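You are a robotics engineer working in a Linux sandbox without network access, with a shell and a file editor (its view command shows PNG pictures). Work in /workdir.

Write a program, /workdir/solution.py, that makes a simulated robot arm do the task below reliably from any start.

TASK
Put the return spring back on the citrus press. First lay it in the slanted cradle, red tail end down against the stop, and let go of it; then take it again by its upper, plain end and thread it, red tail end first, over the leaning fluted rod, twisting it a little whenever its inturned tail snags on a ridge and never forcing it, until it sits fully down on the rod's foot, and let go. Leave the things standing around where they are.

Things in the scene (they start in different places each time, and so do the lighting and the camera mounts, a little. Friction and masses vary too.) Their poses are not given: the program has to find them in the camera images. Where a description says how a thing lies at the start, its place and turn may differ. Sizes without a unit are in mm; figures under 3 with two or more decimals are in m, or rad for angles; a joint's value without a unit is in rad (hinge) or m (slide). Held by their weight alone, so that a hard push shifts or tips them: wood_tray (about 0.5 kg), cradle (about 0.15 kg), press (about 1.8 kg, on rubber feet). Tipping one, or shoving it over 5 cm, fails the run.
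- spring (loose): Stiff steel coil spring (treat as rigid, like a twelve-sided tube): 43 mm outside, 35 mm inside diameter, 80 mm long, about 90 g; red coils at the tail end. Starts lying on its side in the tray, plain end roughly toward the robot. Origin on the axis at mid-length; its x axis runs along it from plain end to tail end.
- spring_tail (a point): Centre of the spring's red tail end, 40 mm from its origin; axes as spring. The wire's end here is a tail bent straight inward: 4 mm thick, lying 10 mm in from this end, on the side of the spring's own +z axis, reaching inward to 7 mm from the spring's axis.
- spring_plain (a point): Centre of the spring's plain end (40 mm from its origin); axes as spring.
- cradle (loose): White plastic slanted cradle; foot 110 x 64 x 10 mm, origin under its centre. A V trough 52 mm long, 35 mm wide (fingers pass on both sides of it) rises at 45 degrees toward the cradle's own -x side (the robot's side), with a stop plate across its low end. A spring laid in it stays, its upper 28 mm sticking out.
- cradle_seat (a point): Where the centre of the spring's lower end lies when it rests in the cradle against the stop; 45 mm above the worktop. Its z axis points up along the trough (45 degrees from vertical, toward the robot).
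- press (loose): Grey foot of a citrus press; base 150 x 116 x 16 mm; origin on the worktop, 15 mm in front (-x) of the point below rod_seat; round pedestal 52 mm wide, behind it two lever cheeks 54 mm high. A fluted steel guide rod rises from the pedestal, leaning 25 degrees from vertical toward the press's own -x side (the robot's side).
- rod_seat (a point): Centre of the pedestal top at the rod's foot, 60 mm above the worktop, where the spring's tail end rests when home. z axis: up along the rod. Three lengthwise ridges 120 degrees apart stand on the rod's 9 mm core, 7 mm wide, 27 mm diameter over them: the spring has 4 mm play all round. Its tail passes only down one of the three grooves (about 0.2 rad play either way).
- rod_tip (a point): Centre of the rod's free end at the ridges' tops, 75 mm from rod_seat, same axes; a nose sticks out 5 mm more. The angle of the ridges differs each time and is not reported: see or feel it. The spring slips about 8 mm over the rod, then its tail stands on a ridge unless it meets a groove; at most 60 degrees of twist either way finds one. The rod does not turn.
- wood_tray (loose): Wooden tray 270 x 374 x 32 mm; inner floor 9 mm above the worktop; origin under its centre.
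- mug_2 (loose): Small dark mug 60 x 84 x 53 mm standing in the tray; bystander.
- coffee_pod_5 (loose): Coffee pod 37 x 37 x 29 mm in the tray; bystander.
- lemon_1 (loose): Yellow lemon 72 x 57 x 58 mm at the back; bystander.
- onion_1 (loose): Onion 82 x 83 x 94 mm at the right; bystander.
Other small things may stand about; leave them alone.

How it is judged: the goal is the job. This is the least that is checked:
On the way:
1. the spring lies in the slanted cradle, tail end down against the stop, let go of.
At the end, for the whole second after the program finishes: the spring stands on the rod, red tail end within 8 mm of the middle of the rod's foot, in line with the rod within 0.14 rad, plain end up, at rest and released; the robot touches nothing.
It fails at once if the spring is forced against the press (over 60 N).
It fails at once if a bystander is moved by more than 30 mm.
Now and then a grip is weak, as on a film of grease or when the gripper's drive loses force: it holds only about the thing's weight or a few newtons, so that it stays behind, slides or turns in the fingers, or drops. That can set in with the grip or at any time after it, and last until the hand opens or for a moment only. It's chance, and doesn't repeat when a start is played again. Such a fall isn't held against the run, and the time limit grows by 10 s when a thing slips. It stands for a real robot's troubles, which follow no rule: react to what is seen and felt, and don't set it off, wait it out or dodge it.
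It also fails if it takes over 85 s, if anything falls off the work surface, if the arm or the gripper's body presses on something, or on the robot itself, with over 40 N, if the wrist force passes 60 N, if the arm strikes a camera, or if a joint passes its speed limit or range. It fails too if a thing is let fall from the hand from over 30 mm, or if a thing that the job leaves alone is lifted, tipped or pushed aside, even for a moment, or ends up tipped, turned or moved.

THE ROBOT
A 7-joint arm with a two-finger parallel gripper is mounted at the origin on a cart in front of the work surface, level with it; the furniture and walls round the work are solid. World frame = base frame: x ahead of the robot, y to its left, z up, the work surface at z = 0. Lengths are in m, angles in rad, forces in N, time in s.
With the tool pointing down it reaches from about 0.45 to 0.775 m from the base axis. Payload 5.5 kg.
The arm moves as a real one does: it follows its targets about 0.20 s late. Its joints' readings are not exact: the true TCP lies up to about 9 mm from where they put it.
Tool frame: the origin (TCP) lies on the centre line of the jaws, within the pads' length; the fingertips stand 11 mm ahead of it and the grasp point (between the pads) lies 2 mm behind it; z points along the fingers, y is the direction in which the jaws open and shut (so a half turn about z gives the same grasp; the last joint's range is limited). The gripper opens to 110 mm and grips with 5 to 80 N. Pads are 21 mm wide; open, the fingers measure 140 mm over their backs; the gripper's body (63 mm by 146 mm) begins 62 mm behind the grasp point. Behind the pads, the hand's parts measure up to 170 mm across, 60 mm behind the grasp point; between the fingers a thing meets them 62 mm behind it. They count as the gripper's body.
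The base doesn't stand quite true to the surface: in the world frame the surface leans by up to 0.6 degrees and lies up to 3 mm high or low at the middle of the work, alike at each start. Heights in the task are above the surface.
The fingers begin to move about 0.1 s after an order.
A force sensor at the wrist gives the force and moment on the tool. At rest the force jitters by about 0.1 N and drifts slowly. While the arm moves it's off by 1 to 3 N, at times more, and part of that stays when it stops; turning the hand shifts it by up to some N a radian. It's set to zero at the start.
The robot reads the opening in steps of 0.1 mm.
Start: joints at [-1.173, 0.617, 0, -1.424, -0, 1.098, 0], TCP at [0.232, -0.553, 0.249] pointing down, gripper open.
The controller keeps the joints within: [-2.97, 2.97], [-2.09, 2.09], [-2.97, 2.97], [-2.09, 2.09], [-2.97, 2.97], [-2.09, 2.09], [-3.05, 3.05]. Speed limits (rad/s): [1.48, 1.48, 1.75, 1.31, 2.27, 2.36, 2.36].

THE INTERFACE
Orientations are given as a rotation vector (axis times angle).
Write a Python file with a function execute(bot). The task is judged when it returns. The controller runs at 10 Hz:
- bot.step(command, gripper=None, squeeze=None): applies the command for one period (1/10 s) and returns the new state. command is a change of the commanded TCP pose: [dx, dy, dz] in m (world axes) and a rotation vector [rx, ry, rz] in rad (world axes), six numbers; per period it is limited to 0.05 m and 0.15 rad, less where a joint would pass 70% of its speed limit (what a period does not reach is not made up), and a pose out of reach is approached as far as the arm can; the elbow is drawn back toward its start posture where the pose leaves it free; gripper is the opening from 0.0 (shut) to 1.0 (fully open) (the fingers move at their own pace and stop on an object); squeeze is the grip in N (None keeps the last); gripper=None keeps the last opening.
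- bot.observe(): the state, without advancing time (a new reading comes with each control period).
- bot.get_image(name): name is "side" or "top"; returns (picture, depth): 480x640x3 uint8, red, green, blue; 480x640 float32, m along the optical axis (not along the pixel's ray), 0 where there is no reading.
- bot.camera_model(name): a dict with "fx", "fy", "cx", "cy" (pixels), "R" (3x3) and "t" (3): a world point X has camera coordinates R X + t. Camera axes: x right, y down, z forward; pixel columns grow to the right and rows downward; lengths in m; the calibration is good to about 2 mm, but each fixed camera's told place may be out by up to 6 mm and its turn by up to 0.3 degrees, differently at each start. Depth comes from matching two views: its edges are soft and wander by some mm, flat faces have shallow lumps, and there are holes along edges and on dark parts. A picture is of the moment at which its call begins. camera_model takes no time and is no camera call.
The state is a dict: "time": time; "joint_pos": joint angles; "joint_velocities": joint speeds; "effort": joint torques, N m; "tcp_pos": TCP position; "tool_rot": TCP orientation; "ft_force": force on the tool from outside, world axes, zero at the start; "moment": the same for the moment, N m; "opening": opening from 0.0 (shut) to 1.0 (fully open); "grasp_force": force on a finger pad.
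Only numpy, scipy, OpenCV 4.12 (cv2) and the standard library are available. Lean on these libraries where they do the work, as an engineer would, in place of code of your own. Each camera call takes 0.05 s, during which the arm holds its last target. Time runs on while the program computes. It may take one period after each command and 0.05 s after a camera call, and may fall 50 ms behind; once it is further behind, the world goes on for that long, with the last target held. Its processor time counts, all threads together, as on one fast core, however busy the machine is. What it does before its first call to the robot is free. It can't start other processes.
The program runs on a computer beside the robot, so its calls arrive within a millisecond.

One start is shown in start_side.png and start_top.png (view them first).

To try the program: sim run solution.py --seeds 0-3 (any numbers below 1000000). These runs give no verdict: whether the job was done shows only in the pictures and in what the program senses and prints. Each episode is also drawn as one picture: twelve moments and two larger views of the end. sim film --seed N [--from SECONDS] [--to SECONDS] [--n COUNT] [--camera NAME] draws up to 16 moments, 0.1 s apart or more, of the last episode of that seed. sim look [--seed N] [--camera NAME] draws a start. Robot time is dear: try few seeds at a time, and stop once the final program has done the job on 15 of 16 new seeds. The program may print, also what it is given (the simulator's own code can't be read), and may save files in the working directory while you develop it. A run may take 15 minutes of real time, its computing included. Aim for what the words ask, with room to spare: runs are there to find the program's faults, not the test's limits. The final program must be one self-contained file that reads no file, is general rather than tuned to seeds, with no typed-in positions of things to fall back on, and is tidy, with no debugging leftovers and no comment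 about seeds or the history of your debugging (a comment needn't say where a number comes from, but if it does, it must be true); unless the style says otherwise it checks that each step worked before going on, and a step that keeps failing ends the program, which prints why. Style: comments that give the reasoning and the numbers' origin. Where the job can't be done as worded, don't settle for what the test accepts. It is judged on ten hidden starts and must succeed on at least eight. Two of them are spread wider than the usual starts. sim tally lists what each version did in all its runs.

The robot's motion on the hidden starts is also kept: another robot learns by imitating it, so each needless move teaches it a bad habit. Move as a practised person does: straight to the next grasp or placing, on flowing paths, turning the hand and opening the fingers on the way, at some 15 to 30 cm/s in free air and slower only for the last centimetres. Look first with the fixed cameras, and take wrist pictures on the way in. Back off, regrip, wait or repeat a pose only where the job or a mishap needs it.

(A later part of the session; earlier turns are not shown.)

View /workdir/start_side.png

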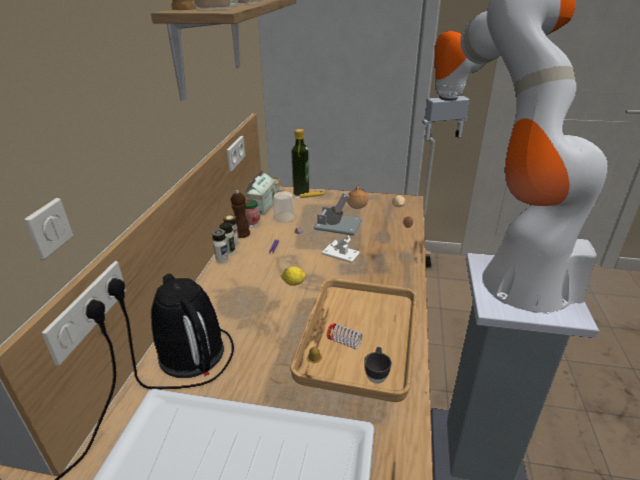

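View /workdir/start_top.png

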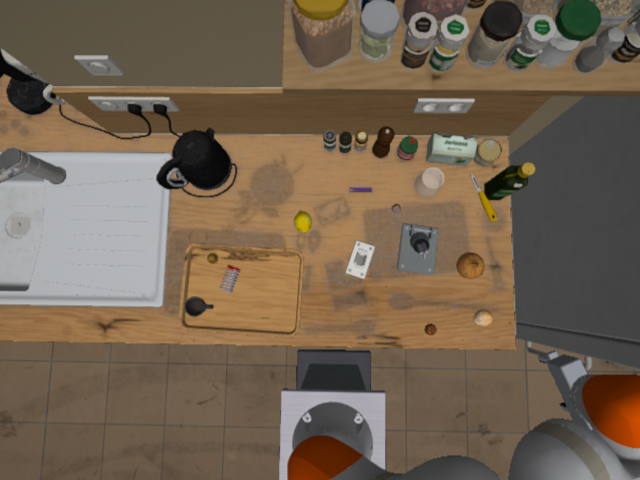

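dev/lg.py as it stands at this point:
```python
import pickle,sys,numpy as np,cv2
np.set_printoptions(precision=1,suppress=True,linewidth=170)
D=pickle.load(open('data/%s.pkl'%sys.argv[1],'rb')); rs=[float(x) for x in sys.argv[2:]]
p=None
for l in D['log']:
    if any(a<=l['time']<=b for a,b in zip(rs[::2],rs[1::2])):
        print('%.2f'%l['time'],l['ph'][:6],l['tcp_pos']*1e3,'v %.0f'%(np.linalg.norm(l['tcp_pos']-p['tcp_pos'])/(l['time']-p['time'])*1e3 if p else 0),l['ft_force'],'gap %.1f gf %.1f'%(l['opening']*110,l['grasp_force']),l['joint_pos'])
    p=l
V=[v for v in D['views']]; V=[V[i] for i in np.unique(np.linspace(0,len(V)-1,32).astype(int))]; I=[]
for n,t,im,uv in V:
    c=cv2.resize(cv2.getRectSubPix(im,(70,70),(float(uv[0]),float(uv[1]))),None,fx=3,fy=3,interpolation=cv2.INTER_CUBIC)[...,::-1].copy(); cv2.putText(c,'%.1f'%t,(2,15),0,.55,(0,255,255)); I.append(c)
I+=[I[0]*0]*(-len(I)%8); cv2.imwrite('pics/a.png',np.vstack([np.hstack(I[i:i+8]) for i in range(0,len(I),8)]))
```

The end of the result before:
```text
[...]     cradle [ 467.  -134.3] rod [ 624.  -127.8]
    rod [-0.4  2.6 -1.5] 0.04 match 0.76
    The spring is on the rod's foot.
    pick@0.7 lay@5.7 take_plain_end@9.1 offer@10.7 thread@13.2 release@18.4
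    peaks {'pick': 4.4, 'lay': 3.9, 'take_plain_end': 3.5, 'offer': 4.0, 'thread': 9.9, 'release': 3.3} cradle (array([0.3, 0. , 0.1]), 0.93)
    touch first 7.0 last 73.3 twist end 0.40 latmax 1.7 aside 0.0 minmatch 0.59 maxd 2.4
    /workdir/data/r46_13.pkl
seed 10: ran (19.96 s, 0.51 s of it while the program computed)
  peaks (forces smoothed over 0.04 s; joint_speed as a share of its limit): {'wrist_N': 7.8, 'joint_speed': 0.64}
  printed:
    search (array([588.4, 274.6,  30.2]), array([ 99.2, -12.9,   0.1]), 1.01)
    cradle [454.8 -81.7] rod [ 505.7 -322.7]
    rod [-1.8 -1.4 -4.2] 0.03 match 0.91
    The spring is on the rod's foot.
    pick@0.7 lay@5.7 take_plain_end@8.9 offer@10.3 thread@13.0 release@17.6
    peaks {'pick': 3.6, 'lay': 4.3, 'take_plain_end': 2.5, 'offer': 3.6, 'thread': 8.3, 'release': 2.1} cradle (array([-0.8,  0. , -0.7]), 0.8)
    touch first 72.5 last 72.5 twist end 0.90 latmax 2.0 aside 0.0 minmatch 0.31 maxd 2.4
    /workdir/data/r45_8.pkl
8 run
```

```bash
cd /workdir; python3 dev/lg.py r57_2 7.3 9.8; echo;  python3 dev/lg.py r48_15 7.8 9.8; echo; python3 dev/lg.py r52_6 7.6 8.9; echo; python3 dev/lg.py r48_7 4.6 10.5; python3 - <<'E'
import pickle,glob,numpy as np
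for f in sorted(glob.glob('/workdir/data/r*.pkl')):
    L=pickle.load(open(f,'rb'))['log']; v=np.array([abs(l['joint_velocities']) for l in L])/[1.48,1.48,1.75,1.31,2.27,2.36,2.36]; i,j=np.unravel_index(v.argmax(),v.shape); print(f,v.max().round(2),j+1,L[i]['ph'],L[i]['joint_pos'].round(2))
E
```

View /workdir/pics/a.png

```text
7.41 lay [578.4 -33.1 102.1] v 103 [ 1.4 -0.5 -1.6] gap 42.7 gf 20.0 [-0.1  1.1  0.1 -1.1 -0.1  1.5  0. ]
7.56 lay [578.  -34.6  90.4] v 79 [ 1.1 -0.1 -0.5] gap 42.7 gf 20.0 [-0.1  1.1  0.1 -1.  -0.1  1.5  0. ]
7.66 lay [577.9 -34.7  84.1] v 63 [ 1.2  0.9 -0.6] gap 42.7 gf 20.0 [-0.1  1.1  0.1 -1.  -0.1  1.5  0. ]
7.76 lay [577.8 -34.6  78.3] v 57 [ 1.3 -0.7 -1. ] gap 42.7 gf 20.0 [-0.1  1.1  0.1 -1.  -0.1  1.5 -0. ]
7.86 lay [577.8 -34.4  73.8] v 45 [ 1.3  0.2 -0.9] gap 42.7 gf 20.0 [-0.1  1.1  0.1 -1.  -0.1  1.5 -0. ]
7.96 lay [577.7 -34.3  70.4] v 34 [ 0.6  0.8 -1. ] gap 42.7 gf 20.0 [-0.1  1.1  0.1 -1.  -0.1  1.5 -0. ]
8.06 lay [577.7 -34.2  68. ] v 24 [ 1.5 -0.5 -0.5] gap 42.7 gf 20.0 [-0.1  1.2  0.1 -1.  -0.1  1.5 -0. ]
8.16 lay [577.7 -34.2  66.4] v 16 [ 1.5 -1.1 -0.4] gap 42.7 gf 20.0 [-0.1  1.2  0.1 -1.  -0.1  1.5 -0. ]
8.26 lay [577.7 -34.1  65.3] v 10 [ 2.1 -1.5  6.9] gap 42.7 gf 20.0 [-0.1  1.2  0.1 -1.  -0.1  1.5 -0. ]
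8.36 lay [577.7 -34.2  65.2] v 2 [ 0.5 -2.1 15.4] gap 42.7 gf 20.0 [-0.1  1.2  0.1 -1.  -0.1  1.5 -0. ]
8.46 lay [577.8 -34.2  65.1] v 1 [-0.1 -2.7 19.2] gap 42.7 gf 20.0 [-0.1  1.2  0.1 -1.  -0.1  1.5 -0. ]
8.56 lay [577.8 -34.2  65.1] v 0 [-0.2 -2.9 20.5] gap 42.7 gf 20.0 [-0.1  1.2  0.1 -1.  -0.1  1.5 -0. ]
8.66 lay [577.8 -34.2  65.1] v 0 [-0.2 -3.1 20.9] gap 42.7 gf 20.0 [-0.1  1.2  0.1 -1.  -0.1  1.5 -0. ]
8.76 lay [577.8 -34.3  65.1] v 0 [-0.6 -2.3 20. ] gap 42.7 gf 20.0 [-0.1  1.2  0.1 -1.  -0.1  1.5 -0. ]
8.86 lay [577.8 -34.4  65.1] v 2 [-3.3  0.3 14. ] gap 42.7 gf 20.0 [-0.1  1.2  0.1 -1.  -0.1  1.5 -0. ]
8.96 lay [578.1 -35.1  65.1] v 7 [-0.3  0.3  4.5] gap 42.7 gf 20.0 [-0.1  1.2  0.  -1.  -0.1  1.5 -0. ]
9.06 lay [578.6 -36.   65.2] v 10 [ 0.3 -0.  -0.3] gap 42.7 gf 20.0 [-0.1  1.2  0.  -1.  -0.1  1.5 -0. ]
9.16 lay [579.  -36.9  65.6] v 11 [ 0.6  0.1 -0. ] gap 42.7 gf 20.0 [-0.1  1.2  0.  -1.  -0.1  1.5 -0. ]
9.26 lay [579.3 -37.5  65.9] v 7 [ 0.9  0.  -0.1] gap 42.7 gf 20.0 [-0.1  1.2  0.  -1.  -0.1  1.5 -0. ]
9.36 lay [579.4 -37.7  66.1] v 3 [ 0.9  0.1 -0.2] gap 42.7 gf 20.0 [-0.1  1.2  0.  -1.  -0.1  1.5 -0. ]
9.46 lay [579.5 -37.8  66.1] v 1 [ 0.6  0.1 -0.3] gap 42.7 gf 20.0 [-0.1  1.2  0.  -1.  -0.1  1.5 -0. ]
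9.56 lay [579.5 -37.9  66.1] v 0 [ 0.6  0.1 -0.3] gap 42.7 gf 20.0 [-0.1  1.2  0.  -1.  -0.1  1.5 -0. ]
9.66 lay [579.5 -37.9  66.2] v 0 [ 0.8 -0.3  0.1] gap 62.3 gf 0.0 [-0.1  1.2  0.  -1.  -0.1  1.5 -0. ]
9.76 take_p [579.5 -37.9  66.1] v 0 [ 0.8 -0.3  0. ] gap 67.3 gf 0.0 [-0.1  1.2  0.  -1.  -0.1  1.5 -0. ]

7.83 lay [510.2 -78.  167.6] v 294 [ 1.  -0.  -1.9] gap 42.8 gf 19.9 [-0.2  0.7  0.1 -1.5 -0.2  1.2 -0.1]
7.98 lay [ 501.5 -110.9  149.9] v 255 [-1.4 -0.7  1.1] gap 42.8 gf 19.9 [-0.2  0.8  0.1 -1.5 -0.2  1.2 -0.1]
8.13 lay [ 495.1 -133.2  134.2] v 187 [-1.   1.   0.9] gap 42.8 gf 19.9 [-0.3  0.8  0.1 -1.5 -0.2  1.2 -0.2]
8.23 lay [ 491.2 -143.3  122.6] v 159 [ 1.3 -1.  -0.6] gap 42.8 gf 19.9 [-0.3  0.8  0.1 -1.5 -0.2  1.2 -0.2]
8.38 lay [ 486.9 -150.3  104.8] v 131 [-0.9 -0.  -2.4] gap 42.8 gf 19.9 [-0.3  0.9  0.1 -1.5 -0.2  1.2 -0.2]
8.53 lay [ 484.9 -152.    92. ] v 87 [-1.1  0.6 -0.9] gap 42.8 gf 19.9 [-0.3  0.9  0.1 -1.5 -0.2  1.2 -0.2]
8.63 lay [ 484.2 -152.3   85.4] v 66 [ 0.3  0.1 -0.7] gap 42.8 gf 19.9 [-0.3  0.9  0.1 -1.5 -0.2  1.2 -0.2]
8.73 lay [ 483.5 -152.3   79.6] v 59 [-0.5 -0.4 -1.2] gap 42.8 gf 19.9 [-0.3  0.9  0.1 -1.5 -0.2  1.2 -0.2]
8.83 lay [ 483.1 -152.2   75. ] v 46 [-0.3  0.5 -1. ] gap 42.8 gf 19.9 [-0.3  0.9  0.1 -1.5 -0.2  1.2 -0.2]
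8.93 lay [ 482.7 -152.2   71.6] v 34 [-0.4  0.2 -0.9] gap 42.8 gf 19.9 [-0.3  0.9  0.  -1.5 -0.2  1.1 -0.2]
9.03 lay [ 482.6 -152.2   69.1] v 25 [ 0.1  0.2 -0.2] gap 42.8 gf 19.9 [-0.2  0.9  0.  -1.5 -0.2  1.1 -0.3]
9.13 lay [ 482.4 -152.1   67.5] v 17 [ 0.5 -0.1 -0.3] gap 42.8 gf 19.9 [-0.2  0.9  0.  -1.5 -0.2  1.1 -0.3]
9.23 lay [ 482.4 -152.2   66.6] v 8 [ 1.3 -1.9 13.9] gap 42.8 gf 19.9 [-0.2  0.9  0.  -1.5 -0.2  1.1 -0.3]
9.33 lay [ 482.4 -152.2   66.2] v 4 [ 2.6 -6.  19. ] gap 42.7 gf 20.0 [-0.2  0.9  0.  -1.5 -0.2  1.1 -0.3]
9.43 lay [ 481.8 -150.5   65.9] v 19 [ 1.4 -7.8 29. ] gap 42.7 gf 20.0 [-0.2  0.9  0.  -1.5 -0.2  1.1 -0.3]
9.53 lay [ 481.4 -148.8   65.7] v 17 [ 2.6 -8.2 33.6] gap 42.7 gf 20.0 [-0.2  0.9  0.  -1.5 -0.2  1.1 -0.3]
9.63 lay [ 481.2 -148.1   65.6] v 7 [ 2.4 -8.9 35.1] gap 42.7 gf 20.0 [-0.2  0.9  0.  -1.5 -0.2  1.1 -0.3]
9.73 lay [ 480.7 -147.    64.6] v 16 [-0.7  0.2 -0.4] gap 62.3 gf 0.0 [-0.2  0.9  0.  -1.5 -0.2  1.1 -0.3]

7.67 lay [523.4 -67.4  87.7] v 76 [ 0.9  0.5 -0.9] gap 42.7 gf 20.0 [-0.1  1.   0.1 -1.3 -0.2  1.4 -0.2]
7.77 lay [523.  -67.6  81.8] v 60 [ 1.9  1.4 -0.6] gap 42.7 gf 20.0 [-0.1  1.   0.1 -1.3 -0.2  1.4 -0.2]
7.87 lay [522.6 -67.7  76.3] v 55 [ 1.4  1.  -0.9] gap 42.7 gf 20.0 [-0.1  1.   0.1 -1.3 -0.2  1.4 -0.2]
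7.97 lay [522.3 -67.7  72. ] v 44 [ 1.2  0.4 -0.8] gap 42.7 gf 20.0 [-0.1  1.   0.1 -1.3 -0.2  1.4 -0.2]
8.07 lay [522.1 -67.8  68.7] v 33 [ 1.2  0.6 -1.4] gap 42.7 gf 20.0 [-0.1  1.   0.1 -1.3 -0.2  1.3 -0.2]
8.17 lay [522.  -67.8  66.4] v 23 [ 1.4 -0.4 -0.2] gap 42.7 gf 20.0 [-0.1  1.   0.1 -1.3 -0.2  1.3 -0.2]
8.27 lay [521.9 -67.8  65. ] v 14 [ 3.3 -2.1 13.3] gap 42.7 gf 20.0 [-0.1  1.   0.1 -1.3 -0.2  1.3 -0.2]
8.37 lay [521.9 -68.   64.6] v 4 [ 4.2 -5.5 24.9] gap 42.7 gf 20.0 [-0.1  1.   0.  -1.3 -0.2  1.3 -0.2]
8.47 lay [521.3 -66.5  64.7] v 16 [ 3.  -3.5 17.8] gap 42.7 gf 20.0 [-0.1  1.   0.  -1.3 -0.2  1.3 -0.2]
8.57 lay [520.9 -64.9  64.7] v 16 [ 2.2 -2.7 13.8] gap 42.7 gf 20.0 [-0.1  1.   0.  -1.3 -0.2  1.3 -0.2]
8.67 lay [520.6 -64.3  64.8] v 7 [ 2.6 -2.6 12.5] gap 42.7 gf 20.0 [-0.1  1.   0.  -1.3 -0.2  1.3 -0.2]
8.77 lay [520.5 -63.8  64.4] v 6 [ 1.3  0.5 -0.2] gap 62.3 gf 0.0 [-0.1  1.   0.  -1.3 -0.2  1.3 -0.2]
8.87 take_p [520.4 -63.8  64.3] v 1 [ 1.8  0.6 -0.4] gap 67.3 gf 0.0 [-0.1  1.   0.  -1.3 -0.2  1.3 -0.2]

4.60 pick [444.3 193.5  33.6] v 66 [-0.9 -0.5 -0.1] gap 68.0 gf 0.0 [ 0.5  0.7 -0.  -2.  -0.4  0.3  1.1]
4.70 pick [445.2 193.1  28.9] v 48 [-1.  -0.2  0.3] gap 68.0 gf 0.0 [ 0.5  0.8 -0.  -2.  -0.4  0.3  1.1]
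4.80 pick [445.8 192.9  25.8] v 31 [-0.3 -0.1  0.1] gap 68.0 gf 0.0 [ 0.5  0.8 -0.  -2.  -0.4  0.3  1.1]
4.90 pick [446.2 192.8  24.1] v 18 [-0.6  0.4 -0.5] gap 68.0 gf 0.0 [ 0.5  0.8 -0.  -2.  -0.4  0.3  1.1]
5.00 pick [446.4 192.7  23.2] v 9 [-0.6  0.  -0. ] gap 68.0 gf 0.0 [ 0.5  0.8 -0.  -2.  -0.4  0.3  1.1]
5.10 pick [446.5 192.7  22.9] v 3 [-1.  -0.6  0.6] gap 42.9 gf 19.5 [ 0.5  0.8 -0.  -2.  -0.4  0.3  1.1]
5.20 pick [446.5 192.7  22.9] v 1 [-2.8 -0.3  6.9] gap 42.9 gf 19.8 [ 0.5  0.8 -0.  -2.  -0.4  0.3  1.1]
5.30 lay [446.5 192.7  23.1] v 3 [-0.9  0.2 -2. ] gap 42.9 gf 19.8 [ 0.5  0.8 -0.  -2.  -0.4  0.3  1.1]
5.40 lay [446.5 192.5  26.7] v 36 [-0.3 -0.4 -2.6] gap 42.9 gf 19.8 [ 0.5  0.8 -0.  -2.  -0.4  0.3  1.1]
5.50 lay [446.8 191.7  36.4] v 98 [-0.5  0.4 -1. ] gap 42.9 gf 19.8 [ 0.5  0.7 -0.  -2.  -0.4  0.3  1. ]
5.60 lay [448.  188.7  51.5] v 154 [-2.   1.2  0.2] gap 42.9 gf 19.8 [ 0.4  0.7  0.  -2.  -0.3  0.4  1. ]
5.70 lay [451.3 180.   66.9] v 180 [-2.4  2.8  1.8] gap 42.9 gf 19.8 [ 0.4  0.7  0.1 -2.  -0.3  0.4  0.9]
5.80 lay [456.6 164.8  77.6] v 193 [-3.1  1.4  1.2] gap 42.9 gf 19.8 [ 0.3  0.7  0.1 -1.9 -0.3  0.5  0.8]
5.90 lay [462.8 144.7  84.2] v 220 [-0.7  1.5  0. ] gap 42.9 gf 19.8 [ 0.2  0.7  0.2 -1.9 -0.3  0.6  0.7]
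6.00 lay [468.8 121.7  89.2] v 243 [-0.8  1.1 -0.6] gap 42.9 gf 19.8 [ 0.1  0.7  0.2 -1.8 -0.2  0.7  0.6]
6.10 lay [474.   97.5  93.8] v 251 [-2.9 -0.7  1.3] gap 42.9 gf 19.8 [-0.   0.7  0.3 -1.8 -0.2  0.8  0.5]
6.20 lay [477.8  73.3  98.2] v 249 [-2.6  1.3  1. ] gap 42.9 gf 19.8 [-0.1  0.7  0.3 -1.7 -0.2  0.9  0.4]
6.30 lay [480.2  48.9 102.5] v 249 [-0.7 -0.2  0.2] gap 42.9 gf 19.8 [-0.1  0.8  0.3 -1.7 -0.2  1.   0.3]
6.40 lay [481.5  23.9 106.8] v 253 [-1.   1.7  0. ] gap 42.9 gf 19.8 [-0.2  0.8  0.3 -1.6 -0.2  1.1  0.3]
6.50 lay [481.4  -1.4 111.2] v 258 [-0.7  0.7 -0.4] gap 42.9 gf 19.8 [-0.2  0.8  0.2 -1.5 -0.2  1.2  0.2]
6.65 lay [479.6 -34.5 115.9] v 223 [-2.3 -1.   0.1] gap 42.9 gf 19.8 [-0.2  0.9  0.2 -1.5 -0.2  1.3  0.1]
6.80 lay [477.7 -55.8 112.4] v 144 [-0.  -1.9  2.5] gap 42.9 gf 19.8 [-0.2  0.9  0.2 -1.4 -0.2  1.4  0.1]
6.95 lay [476.1 -62.9 101.3] v 88 [-0.7 -0.1  1.1] gap 42.9 gf 19.8 [-0.2  0.9  0.2 -1.4 -0.2  1.4  0.1]
7.10 lay [475.  -64.2  89.6] v 79 [-1.5  0.4  0.1] gap 42.9 gf 19.8 [-0.2  1.   0.2 -1.4 -0.2  1.4  0.1]
7.20 lay [474.5 -64.3  82.8] v 68 [-0.3 -0.3 -0.9] gap 42.9 gf 19.8 [-0.2  1.   0.2 -1.4 -0.2  1.4  0. ]
7.30 lay [474.  -64.2  76.5] v 63 [-0.7  0.2  0.8] gap 42.9 gf 19.8 [-0.2  1.   0.2 -1.4 -0.2  1.4  0. ]
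7.40 lay [473.7 -64.1  71.5] v 50 [-0.  -0.   1.2] gap 42.9 gf 19.8 [-0.2  1.   0.2 -1.4 -0.2  1.4  0. ]
7.50 lay [473.4 -64.   67.8] v 37 [-0.3 -1.  -0. ] gap 42.9 gf 19.8 [-0.2  1.   0.1 -1.4 -0.2  1.4  0. ]
7.60 lay [473.3 -64.1  65.6] v 22 [ 0.8 -7.7 25.5] gap 42.8 gf 19.9 [-0.2  1.   0.1 -1.4 -0.2  1.4  0. ]
7.70 lay [472.8 -64.1  64.4] v 13 [  1.1 -13.1  42.3] gap 42.7 gf 20.0 [-0.2  1.   0.1 -1.4 -0.1  1.4  0. ]
7.80 lay [471.9 -59.9  63.6] v 43 [  1.4 -10.8  38.6] gap 42.8 gf 20.0 [-0.2  1.   0.1 -1.4 -0.1  1.3  0. ]
7.90 lay [470.9 -56.1  63.3] v 39 [  1.5 -10.4  38.5] gap 42.9 gf 20.0 [-0.2  1.   0.1 -1.4 -0.1  1.3  0. ]
8.00 take_s [470.5 -54.5  63.4] v 16 [ 1.2 -7.9 24.4] gap 42.9 gf 20.0 [-0.2  1.   0.1 -1.4 -0.1  1.3  0. ]
8.10 take_s [470.2 -53.3  65.9] v 28 [-1.7 -0.7 -2.5] gap 42.9 gf 19.9 [-0.2  1.   0.1 -1.4 -0.1  1.3  0. ]
8.20 take_s [470.1 -53.1  74.8] v 89 [-1.1 -0.4 -1.2] gap 42.9 gf 19.9 [-0.2  1.   0.1 -1.4 -0.1  1.3  0. ]
8.30 take_s [470.2 -53.   87.4] v 126 [-1.5 -0.8 -1.9] gap 42.9 gf 19.9 [-0.2  0.9  0.1 -1.4 -0.1  1.3  0. ]
8.40 take_s [470.3 -53.  101.3] v 138 [-1.1  0.5 -0.2] gap 42.9 gf 19.9 [-0.2  0.9  0.1 -1.4 -0.1  1.4  0. ]
8.50 take_s [470.3 -53.  112.4] v 112 [-1.2  0.3  1.2] gap 42.9 gf 19.9 [-0.2  0.9  0.1 -1.4 -0.1  1.4  0. ]
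8.60 take_s [470.3 -53.  118.3] v 59 [-1.4  0.1  0.7] gap 42.9 gf 19.9 [-0.1  0.9  0.1 -1.4 -0.1  1.4  0. ]
8.70 take_s [470.2 -53.  120.6] v 23 [-0.9 -0.   0.5] gap 42.9 gf 19.9 [-0.1  0.9  0.1 -1.4 -0.1  1.4  0. ]
8.90 lay [470.2 -53.1 121.7] v 5 [-1.3  0.5 -0. ] gap 42.9 gf 19.9 [-0.1  0.9  0.1 -1.4 -0.1  1.4  0. ]
9.05 lay [471.2 -56.3 120.7] v 23 [-0.9  0.1  0.5] gap 42.9 gf 19.9 [-0.1  0.9  0.1 -1.4 -0.1  1.4  0. ]
9.20 lay [472.8 -61.  116.6] v 43 [-0.6 -1.2  1.8] gap 42.9 gf 19.9 [-0.1  0.9  0.1 -1.4 -0.1  1.4  0. ]
9.30 lay [473.4 -62.8 110.1] v 68 [ 0.5 -0.3  1.4] gap 42.9 gf 19.9 [-0.1  0.9  0.1 -1.4 -0.1  1.4 -0. ]
9.45 lay [473.6 -63.8  95.8] v 95 [-1.2  0.3 -0.2] gap 42.9 gf 19.9 [-0.1  0.9  0.1 -1.4 -0.1  1.3 -0. ]
9.60 lay [473.6 -64.1  84.3] v 77 [-1.1 -0.1 -0. ] gap 42.9 gf 19.9 [-0.1  0.9  0.1 -1.4 -0.1  1.3 -0. ]
9.70 lay [473.6 -64.2  78.1] v 61 [-1.  -0.1 -0.7] gap 42.9 gf 19.9 [-0.1  0.9  0.1 -1.4 -0.1  1.3 -0. ]
9.80 lay [473.5 -64.2  72.6] v 55 [-0.6 -0.2  0.3] gap 42.9 gf 19.9 [-0.1  1.   0.  -1.4 -0.1  1.3 -0. ]
9.90 lay [473.4 -64.2  68.2] v 44 [-0.7  0.9  0.1] gap 42.9 gf 19.9 [-0.1  1.   0.  -1.4 -0.1  1.3 -0. ]
10.00 lay [473.2 -64.1  65.2] v 31 [ 0.   4.  21.9] gap 42.8 gf 20.0 [-0.1  1.   0.  -1.4 -0.1  1.3 -0. ]
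10.10 lay [473.1 -63.3  63.7] v 16 [-0.9  4.1 43.7] gap 42.7 gf 20.0 [-0.1  1.   0.  -1.4 -0.1  1.3 -0. ]
10.20 lay [471.7 -59.5  62.8] v 42 [-4.  -1.2  8.7] gap 42.7 gf 20.0 [-0.1  1.   0.  -1.5 -0.1  1.2 -0. ]
10.30 lay [470.8 -55.6  62.3] v 40 [-0.8 -0.7  1.4] gap 42.7 gf 20.0 [-0.1  1.   0.  -1.5 -0.1  1.2 -0. ]
10.40 take_s [470.3 -54.1  62.6] v 17 [-1.3 -0.2 -1.4] gap 42.7 gf 20.0 [-0.1  1.   0.  -1.5 -0.1  1.2 -0. ]
10.50 take_s [470.1 -53.4  66.1] v 36 [-1.1  0.9 -1.8] gap 42.7 gf 20.0 [-0.1  0.9  0.  -1.5 -0.1  1.2 -0. ]
/workdir/data/r45_8.pkl 0.64 1 lay [ 0.35  0.79  0.03 -1.64 -0.23  0.52  0.62]
/workdir/data/r46_13.pkl 0.57 1 lay [ 0.28  0.82  0.05 -1.55 -0.22  0.6   0.6 ]
/workdir/data/r48_15.pkl 0.69 1 lay [ 0.5   0.6   0.02 -1.78 -0.28  0.67  1.17]
/workdir/data/r48_16.pkl 0.5 4 offer [-0.43  0.59  0.05 -1.75  0.13  0.81 -0.27]
/workdir/data/r48_7.pkl 0.66 1 lay [ 0.16  0.67  0.19 -1.9  -0.27  0.58  0.74]
/workdir/data/r52_26.pkl 0.53 1 lay [ 0.31  0.77 -0.   -1.58 -0.2   0.59  0.66]
/workdir/data/r52_6.pkl 0.64 1 lay [ 0.42  0.72  0.09 -1.83 -0.29  0.47  0.67]
/workdir/data/r57_2.pkl 0.63 1 lay [ 0.38  0.74  0.06 -1.78 -0.27  0.47  0.66]
/workdir/data/r61_5.pkl 0.5 4 lay [ 0.01  0.82  0.18 -1.54 -0.21  0.96 -0.12]
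/workdir/data/r64_13.pkl 0.62 1 lay [ 0.37  0.81 -0.01 -1.6  -0.22  0.55  0.71]
```

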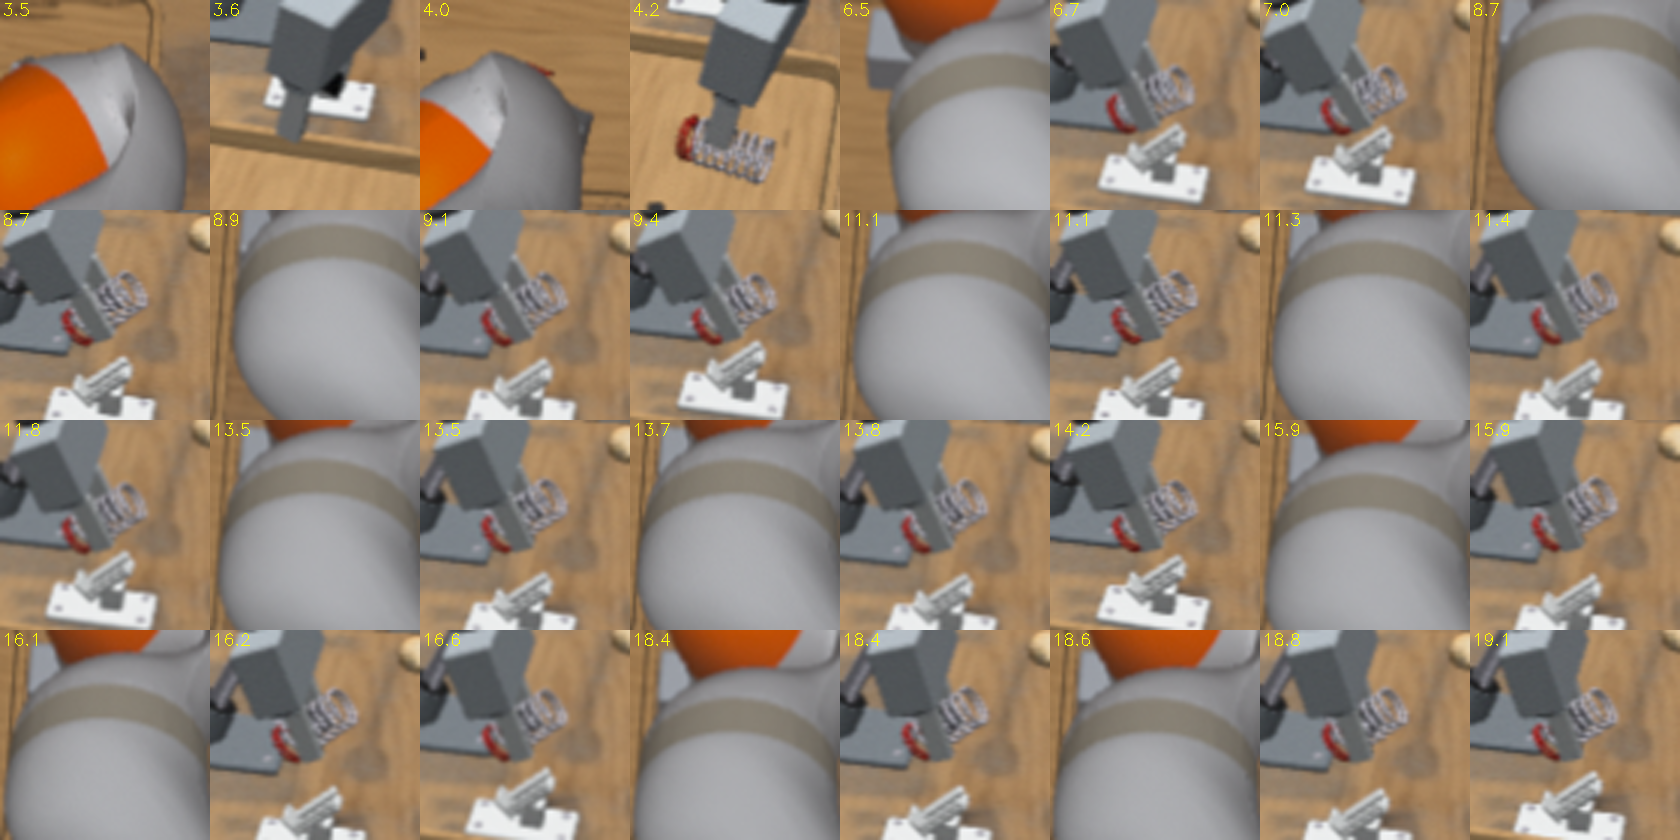

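```bash
cd /workdir; cat > dev/lag.py <<'E'
import pickle,numpy as np
from scipy.optimize import least_squares
np.set_printoptions(precision=1,suppress=True,linewidth=170)
def sim(L,d,tau):
    t=np.array([l['time'] for l in L]); C=np.array([l['cmd'][:3,3] for l in L])
    T=np.c_[t-.1,t].ravel()+np.arange(2*len(t))*1e-7; P=np.stack([np.vstack([[.2324,-.5532,.2485],C[:-1]]),C],1).reshape(-1,3)
    s=np.linspace(0,6,40); w=np.exp(-s); w[0]/=2; w/=w.sum()
    return np.array([[w@np.interp(x-d-s*tau,T,P[:,k]) for k in range(3)] for x in t])-np.array([l['tcp_pos'] for l in L])
Ls={n:pickle.load(open('data/%s.pkl'%n,'rb'))['log'] for n in('r52_26','r48_16','r61_5','r48_7','r57_2','r64_13')}
o=least_squares(lambda x:np.concatenate([sim(Ls[n],*x).ravel() for n in('r52_26','r48_16')])*1e3,[.1,.08],diff_step=.01); print(o.x*1e3)
for n,L in Ls.items(): print(n,(np.linalg.norm(sim(L,*o.x),axis=1)*1e3)[:140:3])
E
python3 dev/lag.py
```

```text
[ 84.3 106.5]
r52_26 [0.3 0.4 0.9 1.  1.  0.9 0.9 0.9 0.9 0.9 0.9 0.5 0.1 0.1 0.1 0.  0.3 0.5 1.1 1.3 1.2 1.2 1.1 0.5 0.1 0.  0.  0.  0.1 0.2 0.3 0.  0.2 0.2 1.3 1.5 0.2 0.  0.  0.  0.  0.
 0.1 0.3 0.3 0.2 0.1]
r48_16 [0.3 0.4 0.9 1.  0.9 0.9 0.9 0.9 0.9 0.9 1.  0.5 0.2 0.1 0.1 0.  0.3 0.7 1.2 1.3 1.2 1.1 0.6 0.1 0.  0.  0.  0.1 0.4 0.9 0.7 0.  0.3 1.  1.  0.6 0.7 0.1 0.1 0.1 0.1 0.1
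 0.1 0.  0.1 0.1 0.1]
r61_5 [0.3 0.4 1.  1.  1.  1.  1.1 1.1 1.1 0.7 0.5 0.2 0.1 0.  0.3 1.2 1.1 0.8 0.7 0.6 0.5 0.5 0.1 0.  0.  0.  0.1 0.3 0.5 0.4 0.6 0.6 0.1 0.2 0.2 1.  0.9 0.9 0.5 0.1 0.1 0.
 0.  0.  0.  0.  0. ]
r48_7 [ 0.3  0.4  1.   1.1  1.   1.1  1.1  1.1  1.1  1.2  0.9  0.2  0.2  0.1  0.1  0.2  7.2 12.5 13.  13.3 13.  12.9 11.6 12.7 12.9 12.9 13.2 13.  13.  12.5 12.9 12.9 12.9
 13.1 13.  13.  11.6 12.8 13.  12.9 13.1 13.  13.  11.5 12.8 13.  12.9]
r57_2 [0.3 0.4 1.  1.  1.  1.  1.  1.  1.  1.  1.1 0.9 0.1 0.1 0.  0.1 0.2 4.3 5.4 5.4 5.3 5.3 5.3 5.3 4.9 4.7 1.5 0.9 0.9 1.  1.1 1.1 1.4 1.7 1.3 0.9 0.6 1.7 2.1 1.9 1.3 0.9
 0.9 0.9 0.9 0.9 0.9]
r64_13 [0.3 0.4 0.9 1.  1.  1.  1.  1.  1.  0.9 1.  0.7 0.1 0.1 0.1 0.  0.3 1.1 1.4 1.4 1.1 1.  0.6 0.1 0.  0.  0.  0.1 0.4 0.4 0.5 0.8 0.4 0.  0.3 0.7 1.6 1.5 0.6 0.  0.1 0.
 0.  0.  0.  0.  0. ]
```

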